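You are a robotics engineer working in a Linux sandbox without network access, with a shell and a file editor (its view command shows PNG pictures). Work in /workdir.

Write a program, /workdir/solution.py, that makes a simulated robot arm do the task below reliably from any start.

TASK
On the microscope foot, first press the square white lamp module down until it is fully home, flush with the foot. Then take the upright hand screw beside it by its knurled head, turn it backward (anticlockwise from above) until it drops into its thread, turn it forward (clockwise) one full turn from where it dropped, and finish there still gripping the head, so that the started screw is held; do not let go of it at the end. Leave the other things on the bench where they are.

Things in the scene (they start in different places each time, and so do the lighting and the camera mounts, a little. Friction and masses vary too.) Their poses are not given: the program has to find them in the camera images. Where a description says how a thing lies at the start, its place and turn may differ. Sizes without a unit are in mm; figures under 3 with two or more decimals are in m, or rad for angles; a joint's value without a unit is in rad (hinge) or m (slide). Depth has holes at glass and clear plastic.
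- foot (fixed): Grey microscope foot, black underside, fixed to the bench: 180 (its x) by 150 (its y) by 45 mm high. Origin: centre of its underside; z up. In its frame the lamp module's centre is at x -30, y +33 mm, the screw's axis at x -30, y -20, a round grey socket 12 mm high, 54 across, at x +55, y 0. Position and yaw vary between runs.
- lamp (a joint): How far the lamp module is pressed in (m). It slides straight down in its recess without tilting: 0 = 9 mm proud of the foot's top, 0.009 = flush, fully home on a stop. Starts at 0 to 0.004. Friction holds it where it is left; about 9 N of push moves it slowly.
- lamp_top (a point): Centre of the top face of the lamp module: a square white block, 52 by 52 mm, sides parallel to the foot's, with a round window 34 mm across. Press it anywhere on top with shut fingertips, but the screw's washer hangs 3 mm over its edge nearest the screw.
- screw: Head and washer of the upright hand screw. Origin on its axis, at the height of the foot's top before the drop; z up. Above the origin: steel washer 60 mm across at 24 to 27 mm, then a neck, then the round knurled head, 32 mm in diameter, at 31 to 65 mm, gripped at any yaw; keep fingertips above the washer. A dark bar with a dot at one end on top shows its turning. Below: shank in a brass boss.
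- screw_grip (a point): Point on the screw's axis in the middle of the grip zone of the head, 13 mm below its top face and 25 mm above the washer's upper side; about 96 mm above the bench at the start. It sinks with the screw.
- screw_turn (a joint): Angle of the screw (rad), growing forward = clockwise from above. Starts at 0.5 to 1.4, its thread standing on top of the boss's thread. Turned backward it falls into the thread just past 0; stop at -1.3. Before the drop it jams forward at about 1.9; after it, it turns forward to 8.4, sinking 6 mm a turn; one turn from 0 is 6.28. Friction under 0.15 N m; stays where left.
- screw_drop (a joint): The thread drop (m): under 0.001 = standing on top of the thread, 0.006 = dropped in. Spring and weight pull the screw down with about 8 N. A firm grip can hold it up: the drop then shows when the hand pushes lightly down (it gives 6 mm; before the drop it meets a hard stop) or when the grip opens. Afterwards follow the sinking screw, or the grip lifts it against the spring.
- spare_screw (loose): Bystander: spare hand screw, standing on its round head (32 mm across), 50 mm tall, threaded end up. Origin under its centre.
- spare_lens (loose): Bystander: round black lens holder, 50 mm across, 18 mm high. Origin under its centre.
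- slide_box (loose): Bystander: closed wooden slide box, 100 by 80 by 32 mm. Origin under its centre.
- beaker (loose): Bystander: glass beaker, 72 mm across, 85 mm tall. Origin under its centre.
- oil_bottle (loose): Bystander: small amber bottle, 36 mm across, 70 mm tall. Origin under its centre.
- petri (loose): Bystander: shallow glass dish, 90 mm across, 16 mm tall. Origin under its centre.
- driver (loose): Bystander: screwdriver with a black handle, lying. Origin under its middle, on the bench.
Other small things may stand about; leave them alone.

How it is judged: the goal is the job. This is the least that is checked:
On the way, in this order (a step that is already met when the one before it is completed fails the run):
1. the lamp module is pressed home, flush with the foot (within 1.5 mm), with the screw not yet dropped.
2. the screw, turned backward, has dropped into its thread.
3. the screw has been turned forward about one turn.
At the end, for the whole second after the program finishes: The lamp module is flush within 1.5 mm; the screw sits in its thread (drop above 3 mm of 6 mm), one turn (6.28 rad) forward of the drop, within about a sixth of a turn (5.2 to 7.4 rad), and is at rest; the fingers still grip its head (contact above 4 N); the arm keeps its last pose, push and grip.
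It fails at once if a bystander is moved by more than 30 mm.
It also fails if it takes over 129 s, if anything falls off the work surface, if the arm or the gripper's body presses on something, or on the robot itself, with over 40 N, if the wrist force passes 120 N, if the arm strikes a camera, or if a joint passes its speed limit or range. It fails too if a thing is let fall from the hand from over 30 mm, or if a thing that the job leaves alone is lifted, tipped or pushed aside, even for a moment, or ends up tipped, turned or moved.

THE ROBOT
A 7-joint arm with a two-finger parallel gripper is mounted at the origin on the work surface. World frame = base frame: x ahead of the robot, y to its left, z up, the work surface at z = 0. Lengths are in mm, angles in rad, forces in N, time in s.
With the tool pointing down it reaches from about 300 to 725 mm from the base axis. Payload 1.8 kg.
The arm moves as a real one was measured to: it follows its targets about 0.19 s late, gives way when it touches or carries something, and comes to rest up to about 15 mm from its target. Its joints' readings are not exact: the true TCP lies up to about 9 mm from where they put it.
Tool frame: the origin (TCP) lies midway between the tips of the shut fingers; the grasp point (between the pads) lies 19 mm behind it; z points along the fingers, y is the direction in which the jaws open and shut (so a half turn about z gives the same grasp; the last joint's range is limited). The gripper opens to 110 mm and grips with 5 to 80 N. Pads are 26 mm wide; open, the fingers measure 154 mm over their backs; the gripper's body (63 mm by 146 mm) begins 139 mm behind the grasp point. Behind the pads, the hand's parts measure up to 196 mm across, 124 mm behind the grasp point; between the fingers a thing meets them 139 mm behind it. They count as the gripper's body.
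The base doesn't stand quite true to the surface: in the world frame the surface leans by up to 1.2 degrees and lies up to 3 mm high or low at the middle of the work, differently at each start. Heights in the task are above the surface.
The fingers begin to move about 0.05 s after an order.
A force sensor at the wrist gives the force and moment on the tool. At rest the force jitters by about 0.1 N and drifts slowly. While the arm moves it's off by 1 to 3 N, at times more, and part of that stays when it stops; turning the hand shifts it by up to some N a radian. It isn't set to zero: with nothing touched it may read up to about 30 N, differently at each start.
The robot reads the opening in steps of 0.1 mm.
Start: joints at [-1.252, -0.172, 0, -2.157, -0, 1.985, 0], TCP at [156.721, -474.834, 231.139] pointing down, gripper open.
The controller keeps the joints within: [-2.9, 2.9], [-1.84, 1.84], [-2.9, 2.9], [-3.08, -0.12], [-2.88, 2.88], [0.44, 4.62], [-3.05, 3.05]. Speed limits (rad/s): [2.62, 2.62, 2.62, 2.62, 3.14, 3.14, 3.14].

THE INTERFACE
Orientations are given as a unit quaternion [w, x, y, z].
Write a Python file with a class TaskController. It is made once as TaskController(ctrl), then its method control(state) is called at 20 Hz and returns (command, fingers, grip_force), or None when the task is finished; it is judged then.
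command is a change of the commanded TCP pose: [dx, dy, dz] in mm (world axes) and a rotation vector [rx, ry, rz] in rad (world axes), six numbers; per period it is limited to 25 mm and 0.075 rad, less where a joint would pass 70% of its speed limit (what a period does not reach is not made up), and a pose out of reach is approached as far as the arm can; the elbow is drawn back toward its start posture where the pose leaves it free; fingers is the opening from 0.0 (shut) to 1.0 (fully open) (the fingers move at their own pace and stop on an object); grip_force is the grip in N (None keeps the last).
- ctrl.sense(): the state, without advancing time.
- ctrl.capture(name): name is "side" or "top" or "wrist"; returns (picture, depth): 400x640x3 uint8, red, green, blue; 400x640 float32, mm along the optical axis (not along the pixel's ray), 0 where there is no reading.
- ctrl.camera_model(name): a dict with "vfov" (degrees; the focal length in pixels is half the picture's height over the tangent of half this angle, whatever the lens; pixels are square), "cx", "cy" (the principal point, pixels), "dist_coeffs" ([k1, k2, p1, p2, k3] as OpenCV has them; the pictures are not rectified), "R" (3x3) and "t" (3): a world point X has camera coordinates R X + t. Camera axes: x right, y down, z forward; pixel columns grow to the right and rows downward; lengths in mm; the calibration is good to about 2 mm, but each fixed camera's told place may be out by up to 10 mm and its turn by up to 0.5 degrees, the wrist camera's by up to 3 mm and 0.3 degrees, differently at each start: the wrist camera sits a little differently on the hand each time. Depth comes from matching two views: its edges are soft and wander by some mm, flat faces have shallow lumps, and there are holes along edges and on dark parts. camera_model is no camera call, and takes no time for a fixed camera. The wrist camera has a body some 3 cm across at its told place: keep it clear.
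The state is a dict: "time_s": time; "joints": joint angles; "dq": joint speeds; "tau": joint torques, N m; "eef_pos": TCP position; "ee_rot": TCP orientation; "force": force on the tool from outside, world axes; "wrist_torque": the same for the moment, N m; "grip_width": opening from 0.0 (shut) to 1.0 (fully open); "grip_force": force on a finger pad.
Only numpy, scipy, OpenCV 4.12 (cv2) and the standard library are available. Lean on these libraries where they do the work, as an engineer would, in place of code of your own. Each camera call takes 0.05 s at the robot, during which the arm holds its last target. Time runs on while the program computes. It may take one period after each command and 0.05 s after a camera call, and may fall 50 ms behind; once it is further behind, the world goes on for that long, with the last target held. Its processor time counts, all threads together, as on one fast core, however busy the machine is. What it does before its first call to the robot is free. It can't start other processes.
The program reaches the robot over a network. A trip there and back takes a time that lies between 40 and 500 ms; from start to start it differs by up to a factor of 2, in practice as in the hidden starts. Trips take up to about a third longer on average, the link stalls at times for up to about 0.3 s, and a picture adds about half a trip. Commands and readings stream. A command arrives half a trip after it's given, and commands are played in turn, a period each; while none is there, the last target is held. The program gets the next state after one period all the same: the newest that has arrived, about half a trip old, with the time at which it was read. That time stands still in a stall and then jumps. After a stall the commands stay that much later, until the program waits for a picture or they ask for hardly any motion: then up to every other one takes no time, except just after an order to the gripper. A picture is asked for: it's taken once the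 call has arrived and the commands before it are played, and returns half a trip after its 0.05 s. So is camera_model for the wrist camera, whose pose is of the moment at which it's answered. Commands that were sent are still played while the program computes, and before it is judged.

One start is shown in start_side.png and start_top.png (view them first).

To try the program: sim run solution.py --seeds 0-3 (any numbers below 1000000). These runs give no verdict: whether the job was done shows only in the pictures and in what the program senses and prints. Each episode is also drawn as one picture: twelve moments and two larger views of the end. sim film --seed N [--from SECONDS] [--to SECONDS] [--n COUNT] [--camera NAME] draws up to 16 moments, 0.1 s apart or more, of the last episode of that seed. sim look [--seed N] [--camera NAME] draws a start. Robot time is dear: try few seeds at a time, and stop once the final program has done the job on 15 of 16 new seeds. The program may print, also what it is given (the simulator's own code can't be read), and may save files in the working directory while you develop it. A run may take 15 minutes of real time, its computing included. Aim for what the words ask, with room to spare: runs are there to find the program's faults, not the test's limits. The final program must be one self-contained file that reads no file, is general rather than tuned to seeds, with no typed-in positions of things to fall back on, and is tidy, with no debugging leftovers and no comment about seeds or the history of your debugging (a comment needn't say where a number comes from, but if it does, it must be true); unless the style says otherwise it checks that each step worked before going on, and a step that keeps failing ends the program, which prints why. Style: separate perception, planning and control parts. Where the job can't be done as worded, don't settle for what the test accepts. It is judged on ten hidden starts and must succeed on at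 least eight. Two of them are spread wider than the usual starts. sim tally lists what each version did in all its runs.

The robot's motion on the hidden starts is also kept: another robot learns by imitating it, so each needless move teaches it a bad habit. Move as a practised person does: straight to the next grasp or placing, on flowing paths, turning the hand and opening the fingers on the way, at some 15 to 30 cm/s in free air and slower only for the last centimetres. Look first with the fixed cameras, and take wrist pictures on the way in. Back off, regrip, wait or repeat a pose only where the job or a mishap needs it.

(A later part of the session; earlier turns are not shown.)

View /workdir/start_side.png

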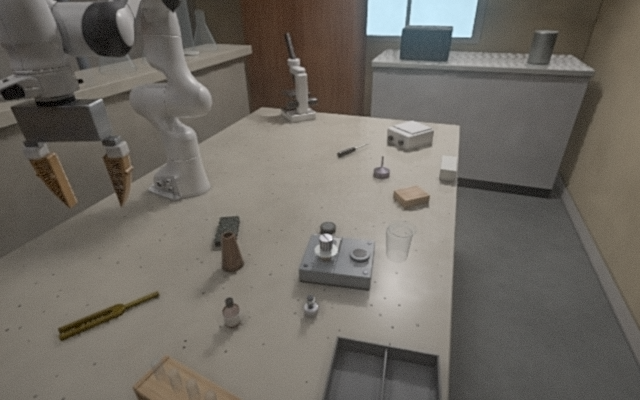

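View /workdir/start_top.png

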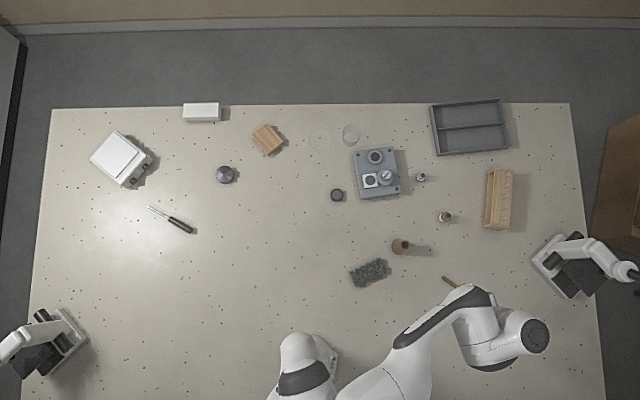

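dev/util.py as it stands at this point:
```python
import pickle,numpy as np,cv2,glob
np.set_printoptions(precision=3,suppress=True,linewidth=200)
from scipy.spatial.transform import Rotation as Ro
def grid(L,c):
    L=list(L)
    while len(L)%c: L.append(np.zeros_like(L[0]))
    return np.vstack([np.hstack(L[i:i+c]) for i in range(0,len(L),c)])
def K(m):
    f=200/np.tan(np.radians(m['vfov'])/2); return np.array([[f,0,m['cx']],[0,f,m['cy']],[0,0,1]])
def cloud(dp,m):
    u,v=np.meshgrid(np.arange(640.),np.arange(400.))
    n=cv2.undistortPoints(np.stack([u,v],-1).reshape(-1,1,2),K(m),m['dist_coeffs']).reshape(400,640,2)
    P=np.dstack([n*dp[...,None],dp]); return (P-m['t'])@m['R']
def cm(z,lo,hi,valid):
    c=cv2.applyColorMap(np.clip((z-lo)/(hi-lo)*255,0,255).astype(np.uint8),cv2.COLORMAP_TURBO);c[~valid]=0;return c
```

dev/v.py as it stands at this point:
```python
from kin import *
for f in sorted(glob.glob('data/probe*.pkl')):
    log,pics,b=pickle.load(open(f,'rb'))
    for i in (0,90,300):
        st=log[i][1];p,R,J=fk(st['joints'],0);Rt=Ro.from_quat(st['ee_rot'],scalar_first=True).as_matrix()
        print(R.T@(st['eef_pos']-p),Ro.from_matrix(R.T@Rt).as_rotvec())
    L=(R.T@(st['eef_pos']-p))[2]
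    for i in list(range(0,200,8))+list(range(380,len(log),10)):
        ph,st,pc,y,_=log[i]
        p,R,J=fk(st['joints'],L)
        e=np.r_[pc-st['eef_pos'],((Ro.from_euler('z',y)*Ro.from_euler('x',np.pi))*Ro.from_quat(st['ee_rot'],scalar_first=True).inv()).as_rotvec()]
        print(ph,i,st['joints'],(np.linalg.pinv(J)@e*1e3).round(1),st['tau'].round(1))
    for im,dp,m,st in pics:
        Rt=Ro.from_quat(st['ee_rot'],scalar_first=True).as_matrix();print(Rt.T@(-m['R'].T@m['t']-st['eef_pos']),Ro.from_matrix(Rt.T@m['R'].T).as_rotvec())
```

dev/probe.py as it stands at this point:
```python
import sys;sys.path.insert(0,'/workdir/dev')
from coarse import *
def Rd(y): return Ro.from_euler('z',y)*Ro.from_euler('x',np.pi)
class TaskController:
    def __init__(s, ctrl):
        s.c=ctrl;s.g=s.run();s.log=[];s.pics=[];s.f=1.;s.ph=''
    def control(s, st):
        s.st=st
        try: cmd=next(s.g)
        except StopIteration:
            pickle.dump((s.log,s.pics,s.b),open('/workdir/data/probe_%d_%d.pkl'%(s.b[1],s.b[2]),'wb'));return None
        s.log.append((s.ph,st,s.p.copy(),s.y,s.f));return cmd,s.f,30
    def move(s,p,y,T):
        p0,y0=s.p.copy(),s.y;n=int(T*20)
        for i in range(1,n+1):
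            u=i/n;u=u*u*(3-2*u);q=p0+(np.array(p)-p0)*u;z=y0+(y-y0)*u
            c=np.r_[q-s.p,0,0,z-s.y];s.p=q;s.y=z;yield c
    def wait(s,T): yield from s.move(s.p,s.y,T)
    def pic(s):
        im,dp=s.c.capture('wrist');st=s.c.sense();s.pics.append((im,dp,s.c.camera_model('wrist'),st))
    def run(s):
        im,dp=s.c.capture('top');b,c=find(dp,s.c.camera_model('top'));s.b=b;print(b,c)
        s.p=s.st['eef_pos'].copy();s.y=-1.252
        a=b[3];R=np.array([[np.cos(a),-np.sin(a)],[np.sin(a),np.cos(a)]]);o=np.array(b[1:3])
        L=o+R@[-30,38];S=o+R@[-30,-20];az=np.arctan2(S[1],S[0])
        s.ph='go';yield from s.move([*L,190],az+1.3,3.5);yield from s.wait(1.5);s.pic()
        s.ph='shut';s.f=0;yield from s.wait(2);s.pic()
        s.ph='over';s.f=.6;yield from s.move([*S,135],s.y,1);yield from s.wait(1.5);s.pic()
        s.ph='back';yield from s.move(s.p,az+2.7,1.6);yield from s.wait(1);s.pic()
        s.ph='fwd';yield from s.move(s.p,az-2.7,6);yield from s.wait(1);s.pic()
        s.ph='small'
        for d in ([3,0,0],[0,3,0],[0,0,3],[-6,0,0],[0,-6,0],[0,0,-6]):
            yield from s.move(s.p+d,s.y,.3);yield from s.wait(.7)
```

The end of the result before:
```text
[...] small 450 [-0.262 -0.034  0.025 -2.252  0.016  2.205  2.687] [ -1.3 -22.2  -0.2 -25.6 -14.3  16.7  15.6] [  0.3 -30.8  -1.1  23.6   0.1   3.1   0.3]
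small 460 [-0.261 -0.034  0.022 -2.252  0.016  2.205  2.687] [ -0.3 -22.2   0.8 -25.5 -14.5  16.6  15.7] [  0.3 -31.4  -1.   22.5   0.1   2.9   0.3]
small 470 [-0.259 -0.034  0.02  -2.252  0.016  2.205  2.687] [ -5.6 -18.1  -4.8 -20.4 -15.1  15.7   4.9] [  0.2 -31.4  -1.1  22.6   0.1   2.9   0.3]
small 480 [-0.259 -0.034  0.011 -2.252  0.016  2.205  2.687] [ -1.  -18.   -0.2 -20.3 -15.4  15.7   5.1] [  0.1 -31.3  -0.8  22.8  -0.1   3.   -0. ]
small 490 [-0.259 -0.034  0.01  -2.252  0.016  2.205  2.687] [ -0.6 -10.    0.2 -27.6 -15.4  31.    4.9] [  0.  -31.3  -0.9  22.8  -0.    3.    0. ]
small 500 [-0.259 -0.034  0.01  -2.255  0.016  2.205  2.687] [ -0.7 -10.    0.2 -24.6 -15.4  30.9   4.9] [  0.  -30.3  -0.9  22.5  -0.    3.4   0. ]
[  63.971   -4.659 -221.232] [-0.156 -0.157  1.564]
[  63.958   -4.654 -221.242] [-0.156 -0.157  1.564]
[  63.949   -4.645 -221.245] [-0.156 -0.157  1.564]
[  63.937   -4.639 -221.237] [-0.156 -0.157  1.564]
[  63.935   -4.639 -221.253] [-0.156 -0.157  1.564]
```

```bash
cd /workdir; cat > dev/perc.py <<'E'
"""Press the lamp module home, then start the hand screw beside it and keep hold of it."""
from dataclasses import dataclass

import cv2
import numpy as np
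from scipy.spatial.transform import Rotation

# The microscope foot in its own frame (mm); heights are above its top face.
FOOT_HALF = np.array([90.0, 75.0])
FOOT_HEIGHT = 45.0
LAMP_XY, LAMP_HALF, LAMP_TRAVEL = np.array([-30.0, 33.0]), 26.0, 9.0
SOCKET_XY, SOCKET_RADIUS, SOCKET_TOP = np.array([55.0, 0.0]), 27.0, 12.0
SCREW_XY = np.array([-30.0, -20.0])
WASHER_RADIUS, WASHER_TOP = 30.0, 27.0
HEAD_RADIUS, HEAD_TOP = 16.0, 65.0

# The screw's thread (rad, growing clockwise from above; mm).
START_TURN = (0.5, 1.4)
FULL_TURN = 2 * np.pi
DROP = 6.0
SINK_PER_RAD = 6.0 / FULL_TURN

OPENING = 110.0
PERIOD = 0.05


class StepFailed(Exception):
    """A step did not work and cannot usefully be tried again."""


def wrap(angle):
    return (angle + np.pi) % (2 * np.pi) - np.pi


def tool_rotation(state):
    return Rotation.from_quat(state["ee_rot"], scalar_first=True).as_matrix()


# ---------------------------------------------------------------- perception

class Camera:
    """A lens and a pose: a world point X has the camera coordinates R X + t."""

    def __init__(self, model):
        focal = 200.0 / np.tan(np.radians(model["vfov"]) / 2)
        self.K = np.array([[focal, 0, model["cx"]], [0, focal, model["cy"]], [0, 0, 1]])
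        self.dist = np.asarray(model["dist_coeffs"], float)
        self.R, self.t = np.asarray(model["R"], float), np.asarray(model["t"], float)

    def points(self, depth):
        """World points of all pixels that have a depth."""
        rows, cols = np.nonzero(depth > 0)
        pixels = np.column_stack([cols, rows]).astype(np.float32)
        rays = cv2.undistortPoints(pixels[:, None], self.K, self.dist)[:, 0]
        local = np.column_stack([rays, np.ones(len(rays))]) * depth[rows, cols, None]
        return (local - self.t) @ self.R

    def sample(self, image, points):
        """The image's values where a 2-d array of world points appears."""
        local = points.reshape(-1, 3) @ self.R.T + self.t
        pixels, _ = cv2.projectPoints(local, np.zeros(3), np.zeros(3), self.K, self.dist)
        pixels = pixels.reshape(*points.shape[:2], 2).astype(np.float32)
        return cv2.remap(image, pixels, None, cv2.INTER_LINEAR)


class WristCamera(Camera):
    """The camera on the hand; its mount is read once, with the arm at rest."""

    def __init__(self, model, state):
        super().__init__(model)
        self.mount_t = self.t + self.R @ state["eef_pos"]
        self.mount_R = self.R @ tool_rotation(state)

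    def follow(self, state):
        self.R = self.mount_R @ tool_rotation(state).T
        self.t = self.mount_t - self.R @ state["eef_pos"]


@dataclass
class Foot:
    """The foot's frame, with its origin where the screw's axis meets the top face."""
    origin: np.ndarray
    yaw: float
    normal: np.ndarray

    @property
    def axes(self):
        y = np.cross(self.normal, [np.cos(self.yaw), np.sin(self.yaw), 0.0])
        y /= np.linalg.norm(y)
        return np.array([np.cross(y, self.normal), y, self.normal])

    def world(self, xy, height):
        return self.origin + np.append(xy - SCREW_XY, height) @ self.axes

    def local(self, points):
        """The points' xy in the foot's own frame and their heights above its top."""
        p = (points - self.origin) @ self.axes.T
        return p[..., :2] + SCREW_XY, p[..., 2]


def distance(xy, centre):
    return np.linalg.norm(xy - centre, axis=-1)


def in_box(xy, centre, half):
    return np.all(np.abs(xy - centre) < half, axis=-1)


def fit_plane(points, tolerances):
    """Robust z = a x + b y + c through the points; returns (a, b, c)."""
    design = np.column_stack([points[:, :2], np.ones(len(points))])
    plane = np.array([0.0, 0.0, np.median(points[:, 2])])
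    for tolerance in tolerances:
        near = np.abs(design @ plane - points[:, 2]) < tolerance
        plane = np.linalg.lstsq(design[near], points[near, 2], rcond=None)[0]
    return plane


def plane_normal(plane):
    normal = np.array([-plane[0], -plane[1], 1.0])
    return normal / np.linalg.norm(normal)


def foot_relief(xy):
    """Height of the foot and its parts above the bench, over points of the foot's frame."""
    parts = [(distance(xy, SCREW_XY) < HEAD_RADIUS, HEAD_TOP),
             (distance(xy, SCREW_XY) < WASHER_RADIUS, WASHER_TOP),
             (distance(xy, SOCKET_XY) < SOCKET_RADIUS, SOCKET_TOP),
             (in_box(xy, LAMP_XY, LAMP_HALF), 0.75 * LAMP_TRAVEL),
             (in_box(xy, 0.0, FOOT_HALF), 0.0)]
    return np.select([p[0] for p in parts], [FOOT_HEIGHT + p[1] for p in parts], 0.0)


class FootFinder:
    """Finds the foot in a fixed camera's depth by matching its relief at every yaw."""
    CELL = 5.0
    CORNER, SHAPE = np.array([-100.0, -900.0]), (200, 360)
    MARGIN = 23
    MAX_RMS = 12.0

    def __init__(self):
        line = np.arange(-self.MARGIN, self.MARGIN + 1) * self.CELL
        grid = np.stack(np.meshgrid(line, line, indexing="ij"), axis=-1)
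        self.yaws = np.radians(np.arange(-180, 180, 2.5))
        self.templates = []
        for yaw in self.yaws:
            turn = Rotation.from_euler("z", yaw).as_matrix()[:2, :2]
            relief = foot_relief(grid @ turn).astype(np.float32)
            self.templates.append(cv2.GaussianBlur(relief, (0, 0), 0.9))

    def find(self, camera, depth):
        points = camera.points(depth)
        cells = np.floor((points[:, :2] - self.CORNER) / self.CELL).astype(int)
        keep = np.all((cells >= 0) & (cells < self.SHAPE), axis=1) & (np.abs(points[:, 2]) < 160)
        points, cells = points[keep], cells[keep]
        if len(points) < 1000:
            return None
        bench = fit_plane(points[::7], (25, 12, 6, 5))
        heights = self._height_map(cells, points[:, 2] - points[:, :2] @ bench[:2] - bench[2])

        _, cell, _ = self._match(heights, range(0, len(self.yaws), 6))
        low = np.maximum(cell - self.MARGIN - 8, 0)
        high = cell + self.MARGIN + 9
        rms, cell, yaw = self._match(heights[low[0]:high[0], low[1]:high[1]], range(len(self.yaws)))
        if rms > self.MAX_RMS:
            return None
        xy = self.CORNER + (low + cell + 0.5) * self.CELL
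        foot = Foot(np.append(xy, xy @ bench[:2] + bench[2] + FOOT_HEIGHT), yaw, plane_normal(bench))
        foot.origin = foot.origin + SCREW_XY @ foot.axes[:2]
        return foot

    def _height_map(self, cells, heights):
        index = np.ravel_multi_index(cells.T, self.SHAPE)
        total, count = (cv2.GaussianBlur(np.bincount(index, w, np.prod(self.SHAPE))
                                         .reshape(self.SHAPE).astype(np.float32), (0, 0), 0.7)
                        for w in (heights, None))
        return total / (count + 1e-3)

    def _match(self, heights, indices):
        fits = []
        for i in indices:
            error, _, (col, row), _ = cv2.minMaxLoc(cv2.matchTemplate(heights, self.templates[i], cv2.TM_SQDIFF))
            fits.append((np.sqrt(error / self.templates[i].size), np.array([row, col]) + self.MARGIN, self.yaws[i]))
        return min(fits, key=lambda fit: fit[0])


@dataclass
class CloseView:
    """What one wrist picture shows; a reading that could not be made is None."""
    foot: Foot
    head_height: float
    lamp_height: float | None
    turn: float | None


def read_close_view(camera, picture, depth, state, guess):
    """Measures the foot, the lamp and the screw near the guessed foot; None if they are not there."""
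    points = camera.points(depth)
    in_tool = (points - state["eef_pos"]) @ tool_rotation(state)
    on_finger = (in_tool[:, 2] < 8) & (np.abs(in_tool[:, 1]) > state["grip_width"] * OPENING / 2 - 4)
    points = points[~on_finger]

    xy, height = guess.local(points)
    top = bare_top(xy, 8.0) & (np.abs(height) < 25)
    if top.sum() < 1000:
        return None
    plane = fit_plane(points[top][::3], (10, 4, 2, 1.5))
    foot = Foot(np.append(guess.origin[:2], guess.origin[:2] @ plane[:2] + plane[2]), guess.yaw, plane_normal(plane))

    xy, height = foot.local(points)
    head = (distance(xy, SCREW_XY) < 55) & (height > HEAD_TOP - 17) & (height < HEAD_TOP + 5)
    if head.sum() < 300:
        return None
    head &= distance(xy, np.median(xy[head], axis=0)) < HEAD_RADIUS + 8
    head_height = np.percentile(height[head], 60)
    head &= np.abs(height - head_height) < 2.5
    foot.origin = foot.world(xy[head].mean(axis=0), 0.0)

    turn = read_mark(camera, picture, foot, head_height)
    return CloseView(foot, head_height, read_lamp_height(*foot.local(points)), turn)


def bare_top(xy, margin):
    """Which points lie on the foot's top face, well clear of its edges and its parts."""
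    return (in_box(xy, 0.0, FOOT_HALF - margin) & ~in_box(xy, LAMP_XY, LAMP_HALF + margin)
            & (distance(xy, SOCKET_XY) > SOCKET_RADIUS + margin)
            & (distance(xy, SCREW_XY) > WASHER_RADIUS + margin))


def read_lamp_height(xy, height):
    """How far the lamp module stands above the top face right around it."""
    level = np.abs(height) < LAMP_TRAVEL + 4
    lamp = level & in_box(xy, LAMP_XY, LAMP_HALF - 4) & (distance(xy, SCREW_XY) > WASHER_RADIUS + 8)
    around = level & bare_top(xy, 6.0) & in_box(xy, LAMP_XY, LAMP_HALF + 25)
    if min(lamp.sum(), around.sum()) < 300:
        return None
    return np.median(height[lamp]) - np.median(height[around])


def read_mark(camera, picture, foot, head_height):
    """The screw's angle modulo a turn; at angle 0 the mark's dot points along the foot's -x."""
    return None
E
cat > dev/v.py <<'E'
from util import *
import perc,time
from perc import *
ff=FootFinder();G={}
for f in sorted(glob.glob('data/start*.pkl')):
    d=pickle.load(open(f,'rb'));t=time.process_time();ft=ff.find(Camera(d['top'][2]),d['top'][1]);print(ft,time.process_time()-t);G[f]=ft
    print('     side',ff.find(Camera(d['side'][2]),d['side'][1]))
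L=[]
for f,g in (('data/probe_482_282.pkl','data/start01.pkl'),('data/probe_532_-117.pkl','data/start02.pkl')):
    log,pics,b=pickle.load(open(f,'rb'))
    for im,dp,m,st in pics:
        c=WristCamera(m,st);t=time.process_time();v=read_close_view(c,im,dp,st,G[g]);print(v,time.process_time()-t)
        if v is None: continue
        l=np.arange(-40,41)*.5;X,Y=np.meshgrid(l,-l);P=v.foot.origin+np.dstack([X,Y,0*X+v.head_height])@v.foot.axes
        a=cv2.resize(c.sample(im,P),None,fx=4,fy=4,interpolation=cv2.INTER_CUBIC);cv2.circle(a,(162,162),128,(255,0,0));L.append(a[:,:,::-1])
cv2.imwrite('pics/a.png',grid(L,4))
E
python3 dev/v.py
```

View /workdir/pics/a.png

```text
Foot(origin=array([ 546.453, -123.247,   50.895]), yaw=np.float64(-0.5672320068981571), normal=array([-0.007, -0.015,  1.   ])) 0.6733846060000002
     side None
Foot(origin=array([475.431, 247.144,  44.259]), yaw=np.float64(0.7853981633974483), normal=array([ 0.019, -0.006,  1.   ])) 0.5465129230000003
     side None
Foot(origin=array([ 497.13 , -124.498,   45.772]), yaw=np.float64(-0.39269908169872414), normal=array([ 0.002, -0.013,  1.   ])) 0.5440701809999999
     side Foot(origin=array([ 486.859, -112.951,   47.249]), yaw=np.float64(-0.4363323129985824), normal=array([ 0.007, -0.014,  1.   ]))
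Foot(origin=array([ 564.908, -160.597,   48.983]), yaw=np.float64(0.30543261909900765), normal=array([-0.018,  0.   ,  1.   ])) 0.5793488480000004
     side None
Foot(origin=array([518.374, -65.872,  43.609]), yaw=np.float64(-0.9162978572970231), normal=array([0.015, 0.004, 1.   ])) 0.5590681589999997
     side Foot(origin=array([518.375, -60.873,  51.155]), yaw=np.float64(-0.9162978572970231), normal=array([ 0.015, -0.   ,  1.   ]))
Foot(origin=array([510.146, 181.588,  35.181]), yaw=np.float64(-0.1308996938995747), normal=array([ 0.001, -0.017,  1.   ])) 0.577439773
     side None
Foot(origin=array([597.472,  18.969,  44.325]), yaw=np.float64(-0.3490658503988659), normal=array([0.013, 0.003, 1.   ])) 0.5451221670000006
     side None
Foot(origin=array([561.458, 213.33 ,  46.286]), yaw=np.float64(-0.6108652381980153), normal=array([-0.015, -0.015,  1.   ])) 0.5582794680000003
     side None
CloseView(foot=Foot(origin=array([488.109, 224.35 ,  51.461]), yaw=np.float64(0.7853981633974483), normal=array([-0.004,  0.015,  1.   ])), head_height=np.float64(64.19835682066137), lamp_height=np.float64(7.364034560440783), turn=None) 0.8107585789999998
None 0.49344570000000054
CloseView(foot=Foot(origin=array([487.48 , 225.196,  50.326]), yaw=np.float64(0.7853981633974483), normal=array([-0.001,  0.014,  1.   ])), head_height=np.float64(64.28756937320287), lamp_height=np.float64(7.309452139074767), turn=None) 0.8803703819999988
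CloseView(foot=Foot(origin=array([491.552, 224.629,  50.33 ]), yaw=np.float64(0.7853981633974483), normal=array([-0.003,  0.015,  1.   ])), head_height=np.float64(64.36976767543916), lamp_height=np.float64(7.2097498456294185), turn=None) 0.877468970999999
CloseView(foot=Foot(origin=array([492.541, 226.871,  50.335]), yaw=np.float64(0.7853981633974483), normal=array([-0.005,  0.014,  1.   ])), head_height=np.float64(64.34550355463412), lamp_height=np.float64(7.397681359408937), turn=None) 0.8700577099999993
CloseView(foot=Foot(origin=array([ 494.992, -131.132,   52.703]), yaw=np.float64(-0.39269908169872414), normal=array([-0.005,  0.009,  1.   ])), head_height=np.float64(63.26815034891739), lamp_height=np.float64(7.125764848812451), turn=None) 0.7432211780000006
None 0.5398666599999995
CloseView(foot=Foot(origin=array([ 495.041, -130.413,   51.671]), yaw=np.float64(-0.39269908169872414), normal=array([-0.003,  0.01 ,  1.   ])), head_height=np.float64(63.365270885367295), lamp_height=np.float64(7.134101548749518), turn=None) 1.0249556439999985
CloseView(foot=Foot(origin=array([ 497.217, -130.64 ,   51.601]), yaw=np.float64(-0.39269908169872414), normal=array([-0.005,  0.015,  1.   ])), head_height=np.float64(63.47685071476309), lamp_height=np.float64(7.111539389824755), turn=None) 0.8221334260000006
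CloseView(foot=Foot(origin=array([ 497.735, -129.166,   51.657]), yaw=np.float64(-0.39269908169872414), normal=array([-0.01 ,  0.017,  1.   ])), head_height=np.float64(63.48960759103553), lamp_height=np.float64(7.322504003330357), turn=None) 0.8486209470000006
```

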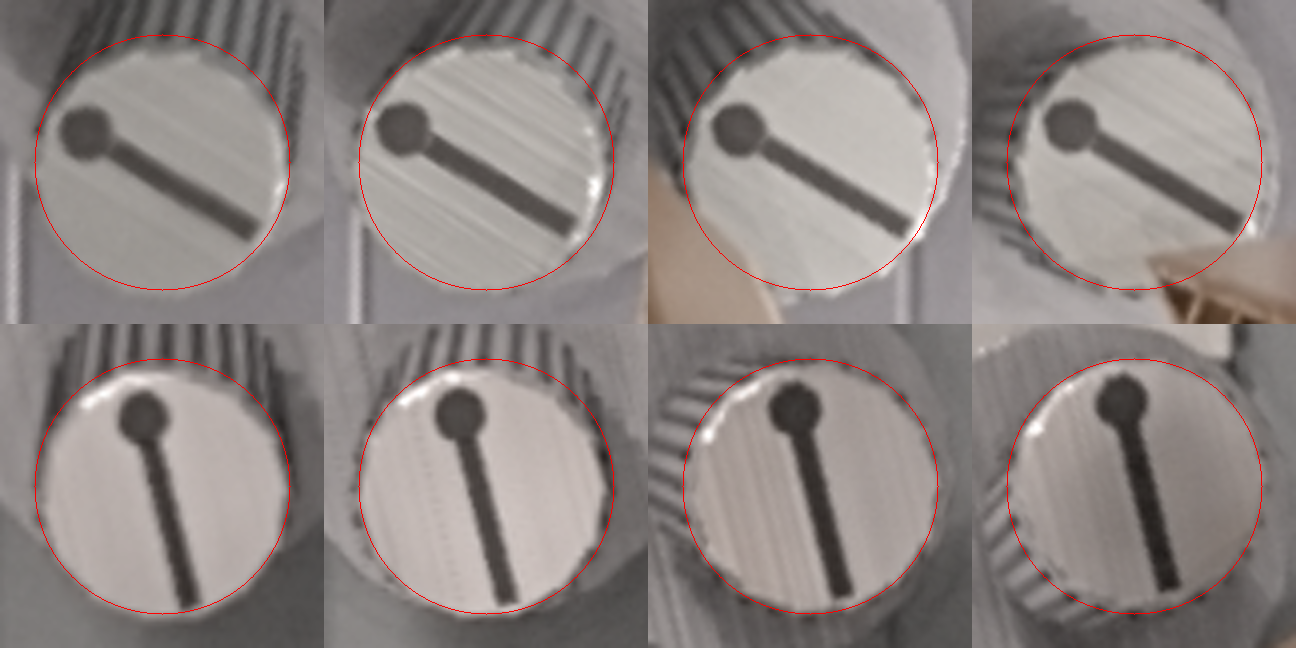

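```bash
cd /workdir; python3 - <<'E'
s=open('dev/perc.py').read()
s=s[:s.index('def read_mark')]
s=s.replace('''    def points(self, depth):
        """World points of all pixels that have a depth."""
        rows, cols = np.nonzero(depth > 0)
''','''    def points(self, depth, stride=1):
        """World points of the pixels that have a depth."""
        rows, cols = stride * np.array(np.nonzero(depth[::stride, ::stride] > 0))
''')
s=s.replace("points = camera.points(depth)\n    in_tool","points = camera.points(depth, stride=2)\n    in_tool")
s=s.replace("top.sum() < 1000","top.sum() < 300").replace("points[top][::3]","points[top]").replace("head.sum() < 300","head.sum() < 100").replace("around.sum()) < 300","around.sum()) < 100")
s+='''def read_mark(camera, picture, foot, head_height):
    """The screw's angle modulo a turn; at angle 0 the mark's dot points along the foot's -x."""
    def grid(radius):
        line = np.arange(-radius, radius + 0.25, 0.5)
        return np.stack(np.meshgrid(line, line, indexing="ij"), axis=-1)

    grey = cv2.cvtColor(picture, cv2.COLOR_RGB2GRAY).astype(np.float32)
    face = np.log(camera.sample(grey, foot.world(SCREW_XY, head_height) + grid(17.0) @ foot.axes[:2]) + 10)
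    xy = grid(13.5)
    disc = (distance(xy, 0.0) < 13.5).astype(np.float32)
    fits = []
    for turn in np.radians(np.arange(0, 360, 3)):
        along = np.array([-np.cos(turn), np.sin(turn)])
        outside = np.minimum(np.abs(xy @ [along[1], -along[0]]) - 1.5, distance(xy, 10.5 * along) - 3.3)
        template = np.clip(outside + 0.5, 0, 1).astype(np.float32)
        fits.append((np.nan_to_num(cv2.matchTemplate(face, template, cv2.TM_CCOEFF_NORMED, mask=disc)).max(), turn))
    score, turn = max(fits)
    DEBUG.append(('mark',score,fits[(fits.index((score,turn))+60)%120][0]))
    return turn if score > 0.6 else None

DEBUG=[]

# ------------------------------------------------------------------ planning
# A pose is [x, y, z, yaw] of the TCP, with the fingers pointing down.

FREE_SPEED, NEAR_SPEED, SLOW_SPEED = 270.0, 160.0, 70.0     # mm/s
TURN_SPEED = 1.3                                            # rad/s
INNER_RADIUS = 420.0        # travel stays this far from the base axis
TRAVEL_HEIGHT = 185.0       # heights are of the TCP, above the foot's top
LOOK_HEIGHT = 125.0
CROSS_HEIGHT = HEAD_TOP + 27.0
GRIP_HEIGHT = WASHER_TOP + 13.0
PRESS_XY = LAMP_XY + [0.0, 4.0]
GRIP_WRIST = -1.0           # last joint at the first grip: leaves room for the backward turn
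WRIST_RANGE = 2.85


def flowing_path(start, legs, blend=0.5):
    """Poses, one a period, along (pose, speed) legs; corners and ends are rounded over `blend` s."""
    poses = np.array([start] + [pose for pose, _ in legs])
    steps = np.diff(poses, axis=0)
    durations = np.maximum(np.linalg.norm(steps[:, :3], axis=1) / [speed for _, speed in legs],
                           np.abs(steps[:, 3]) / TURN_SPEED)
    times = np.append(0.0, np.cumsum(durations + 1e-6))
    window = np.hanning(round(blend / PERIOD) + 2)[1:-1]
    ticks = np.arange(2 - len(window), times[-1] / PERIOD + len(window)) * PERIOD
    return np.column_stack([np.convolve(np.interp(ticks, times, column), window / window.sum(), "valid")
                            for column in poses.T])


def pose_over(foot, xy, height, yaw):
    return np.append(foot.world(xy, height), yaw)


def legs_to_look(start, foot):
    """Across the bench, bowed out round the base if need be, then down to look at lamp and screw."""
    between = (LAMP_XY + SCREW_XY) / 2
    x, y, _ = foot.world(SCREW_XY, 0.0)
    yaw = np.arctan2(y, x) - GRIP_WRIST
    above = pose_over(foot, between, TRAVEL_HEIGHT, yaw)
    share = np.linspace(0, 1, 21)[1:, None]
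    line = start + share * (above - start)
    middle = (start[:2] + above[:2]) / 2
    bow = max(INNER_RADIUS / np.linalg.norm(middle) - 1, 0.0) * middle
    line[:, :2] += 4 * share * (1 - share) * bow
    return [(pose, FREE_SPEED) for pose in line] + [(pose_over(foot, between, LOOK_HEIGHT, yaw), NEAR_SPEED)]


def legs_to_lamp(foot, yaw):
    return [(pose_over(foot, PRESS_XY, HEAD_TOP + 15.0, yaw), NEAR_SPEED),
            (pose_over(foot, PRESS_XY, LAMP_TRAVEL + 12.0, yaw), NEAR_SPEED)]


def legs_to_screw(foot, yaw):
    return [(pose_over(foot, PRESS_XY, CROSS_HEIGHT, yaw), NEAR_SPEED),
            (pose_over(foot, SCREW_XY, CROSS_HEIGHT, yaw), NEAR_SPEED),
            (pose_over(foot, SCREW_XY, GRIP_HEIGHT, yaw), SLOW_SPEED)]


# ------------------------------------------------------------------- control

class Arm:
    """Streams the commands. Its moves are generators that yield one command a period."""

    def __init__(self, state):
        self.state = state
        rotation = tool_rotation(state)
        self.target = np.append(state["eef_pos"], np.arctan2(rotation[1, 0], rotation[0, 0]))
        self.opening, self.grip = OPENING, 20.0
        self.force_zero = state["force"][2]

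    @property
    def position(self):
        return self.state["eef_pos"]

    @property
    def push(self):
        return self.state["force"][2] - self.force_zero

    def step(self, target):
        change, self.target = target - self.target, np.array(target)
        yield np.r_[change[:3], 0.0, 0.0, change[3]], self.opening / OPENING, self.grip

    def follow(self, path):
        for pose in path:
            yield from self.step(pose)

    def hold(self, seconds):
        yield from self.follow([self.target] * round(seconds / PERIOD))
'''
open('dev/perc.py','w').write(s)
E
cat > dev/probe.py <<'E'
import sys;sys.path.insert(0,'/workdir/dev')
import pickle,perc
from perc import *
class TaskController:
    def __init__(s, ctrl):
        s.c=ctrl;s.ff=FootFinder();s.a=Arm(ctrl.sense());s.g=s.run();s.log=[];s.pics=[];s.ph=''
    def control(s, st):
        s.a.state=st
        try: cmd=next(s.g)
        except StopIteration:
            print(DEBUG);pickle.dump((s.log,s.pics),open('/workdir/data/p2_%d.pkl'%(s.id),'wb'));return None
        s.log.append((s.ph,st,s.a.target.copy(),s.a.push));return cmd
    def pic(s,foot):
        im,dp=s.c.capture('wrist');st=s.a.state=s.c.sense();s.w.follow(st);s.pics.append((im,dp,s.m,st))
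        v=read_close_view(s.w,im,dp,st,foot);print(s.ph,st['time_s'],v,st['eef_pos']);return v
    def run(s):
        a=s.a
        s.m=s.c.camera_model('wrist');s.w=WristCamera(s.m,s.c.sense())
        im,dp=s.c.capture('top');foot=s.ff.find(Camera(s.c.camera_model('top')),dp);print(foot);s.id=foot.origin[0]
        s.ph='go';yield from a.follow(flowing_path(a.target,legs_to_look(a.target,foot),.7));yield from a.hold(.3)
        v=s.pic(foot);foot=v.foot;trim=np.r_[a.target[:3]-a.position,0];print('trim',trim);yaw=a.target[3]
        a.force_zero=a.state['force'][2];a.opening=0
        s.ph='down';yield from a.follow(flowing_path(a.target,[(p+trim,w) for p,w in legs_to_lamp(foot,yaw)]));
        print('lamp',foot.world(PRESS_XY,0))
        s.ph='press'
        for i in range(120):
            yield from a.step(a.target-[0,0,.75,0])
            if a.push>20:break
        yield from a.hold(1.2)
        s.ph='over';P=flowing_path(a.target,[(p+trim,w) for p,w in legs_to_screw(foot,yaw)])
        for p in P:
            if p[2]>foot.origin[2]+HEAD_TOP+20:a.opening=70
            yield from a.step(p)
        yield from a.hold(.8);print('screw',foot.world(SCREW_XY,GRIP_HEIGHT),a.position)
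        s.ph='grip';a.opening=0;a.grip=30;yield from a.hold(.4);v2=s.pic(foot)
        s.ph='load'
        for i in range(40):
            yield from a.step(a.target-[0,0,.5,0])
            if a.push>3:break
        yield from a.hold(.6)
        s.ph='back';yield from a.follow(flowing_path(a.target,[(a.target+[0,0,0,v.turn+.4],1)],1.2));yield from a.hold(1);s.pic(foot)
        s.ph='fwd';d=2.7-a.state['joints'][6];yield from a.follow(flowing_path(a.target,[(a.target+[0,0,-d*SINK_PER_RAD,-d],50)]));yield from a.hold(1);s.pic(foot)
        s.ph='open';a.opening=55;yield from a.hold(1.2);s.pic(foot)
E
sim run dev/probe.py --seeds 2-3
```

```text
seed 2: ran (29.82 s, 0.61 s of it while the program computed)
  peaks (forces smoothed over 0.04 s; joint_speed as a share of its limit): {'wrist_N': 27.44, 'joint_speed': 0.42}
  printed:
    Foot(origin=array([ 546.45334204, -123.24723517,   50.90482803]), yaw=np.float64(-0.5672320068981571), normal=array([-0.0075369 , -0.01509674,  0.99985763]))
    go 4.6917 CloseView(foot=Foot(origin=array([ 538.7028809 , -131.48097993,   45.63234366]), yaw=np.float64(-0.5672320068981571), normal=array([-0.01270335,  0.01060035,  0.99986312])), head_height=np.float64(63.785720697327534), lamp_height=np.float64(8.358132211751986), turn=np.float64(1.0995574287564276)) [559.78679663 -97.95752064 176.42315861]
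    trim [-0.03913311 -4.83008105 -0.09140199  0.        ]
    lamp [569.32889008 -83.40777504  45.51178752]
    screw [ 538.19474671 -131.056966     85.62686843] [ 536.41378145 -138.64689772   87.13505052]
    grip 15.4167 CloseView(foot=Foot(origin=array([ 539.01722982, -128.66719591,   45.4775124 ]), yaw=np.float64(-0.5672320068981571), normal=array([-0.0123501 ,  0.00647222,  0.99990279])), head_height=np.float64(64.15015725561025), lamp_height=np.float64(0.3784925586715279), turn=np.float64(1.0995574287564276)) [ 532.41897793 -133.53992554   86.89948055]
    back 20.225 CloseView(foot=Foot(origin=array([ 540.67878494, -128.07194606,   45.34030727]), yaw=np.float64(-0.5672320068981571), normal=array([-0.01053652,  0.00360341,  0.999938  ])), head_height=np.float64(59.690771459008644), lamp_height=np.float64(0.42226151303950876), turn=np.float64(5.8643062867009474)) [ 545.29125516 -134.09103049   82.30427494]
    fwd 26.3667 CloseView(foot=Foot(origin=array([ 541.99400801, -125.84672412,   45.44654242]), yaw=np.float64(-0.5672320068981571), normal=array([-0.00857639,  0.00205571,  0.99996111])), head_height=np.float64(54.827646060082955), lamp_height=None, turn=np.float64(4.76474885794452)) [ 549.13374164 -123.90599886   77.77234553]
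    open 28.2583 CloseView(foot=Foot(origin=array([ 541.94114215, -125.67515401,   45.34031407]), yaw=np.float64(-0.5672320068981571), normal=array([-0.0090426 ,  0.00267247,  0.99995554])), head_height=np.float64(54.66332197047841), lamp_height=np.float64(0.4862951582529334), turn=np.float64(4.76474885794452)) [ 546.06286773 -133.67318532   77.24961927]
    [('mark', np.float32(0.9763348), np.float32(0.79623705)), ('mark', np.float32(0.8483232), np.float32(0.66808707)), ('mark', np.float32(0.82307816), np.float32(0.7703253)), ('mark', np.float32(0.9351627), np.float32(0.76971304)), ('mark', np.float32(0.92982686), np.float32(0.76396084))]
seed 3: ran (31.88 s, 0.62 s of it while the program computed)
  peaks (forces smoothed over 0.04 s; joint_speed as a share of its limit): {'wrist_N': 28.68, 'joint_speed': 0.41}
  printed:
    Foot(origin=array([ 564.90799295, -160.59676588,   48.96814305]), yaw=np.float64(0.30543261909900765), normal=array([-1.87686531e-02,  2.92001408e-04,  9.99823811e-01]))
    go 5.2083 CloseView(foot=Foot(origin=array([ 566.1419781 , -159.53642833,   46.58451352]), yaw=np.float64(0.30543261909900765), normal=array([-0.02419291,  0.01666891,  0.99956833])), head_height=np.float64(64.33235383873921), lamp_height=np.float64(6.333795365128532), turn=np.float64(0.5759586531581288)) [ 554.65058563 -130.47577838  174.38172799]
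    trim [-0.0572382  -4.81143149 -0.59257523  0.        ]
    lamp [ 549.00635144 -105.1891639    45.26347295]
    screw [ 565.17426186 -158.86967189   86.56724681] [ 562.14867242 -166.1919804    87.52642084]
    grip 16.3917 CloseView(foot=Foot(origin=array([ 567.95476423, -157.22597303,   46.47716802]), yaw=np.float64(0.30543261909900765), normal=array([-0.02490056,  0.01254905,  0.99961117])), head_height=np.float64(64.4255225978205), lamp_height=np.float64(0.3114426376102589), turn=np.float64(0.6283185307179586)) [ 559.65545853 -162.15034862   87.46330022]
    back 22.0917 CloseView(foot=Foot(origin=array([ 567.37064828, -156.20002482,   46.21360362]), yaw=np.float64(0.30543261909900765), normal=array([-0.02451195,  0.01604702,  0.99957074])), head_height=np.float64(59.43193807239542), lamp_height=np.float64(0.31374338054446355), turn=np.float64(5.916666164260777)) [ 567.10984982 -164.09872689   81.84530616]
    fwd 28.125 CloseView(foot=Foot(origin=array([ 567.26263765, -157.17444777,   46.19363149]), yaw=np.float64(0.30543261909900765), normal=array([-0.02810069,  0.01657593,  0.99946765])), head_height=np.float64(54.92601568719953), lamp_height=np.float64(0.4107306454959959), turn=np.float64(4.293509959906051)) [ 574.67542253 -154.49557989   77.73751563]
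    open 30.2583 CloseView(foot=Foot(origin=array([ 567.33023315, -156.85794011,   46.11101195]), yaw=np.float64(0.30543261909900765), normal=array([-0.0286889 ,  0.01571348,  0.99946487])), head_height=np.float64(54.9864604270626), lamp_height=np.float64(0.42075599276396125), turn=np.float64(4.241150082346221)) [ 567.87447603 -160.49175455   69.28993228]
    [('mark', np.float32(0.96996176), np.float32(0.82912284)), ('mark', np.float32(0.76716125), np.float32(0.7021919)), ('mark', np.float32(0.9675496), np.float32(0.8125771)), ('mark', np.float32(0.88263434), np.float32(0.77608716)), ('mark', np.float32(0.9115004), np.float32(0.8256489))]
seed 2 drawn, picture: /workdir/pics/film_12_2.png
seed 3 drawn, picture: /workdir/pics/film_12_3.png
2 run
```

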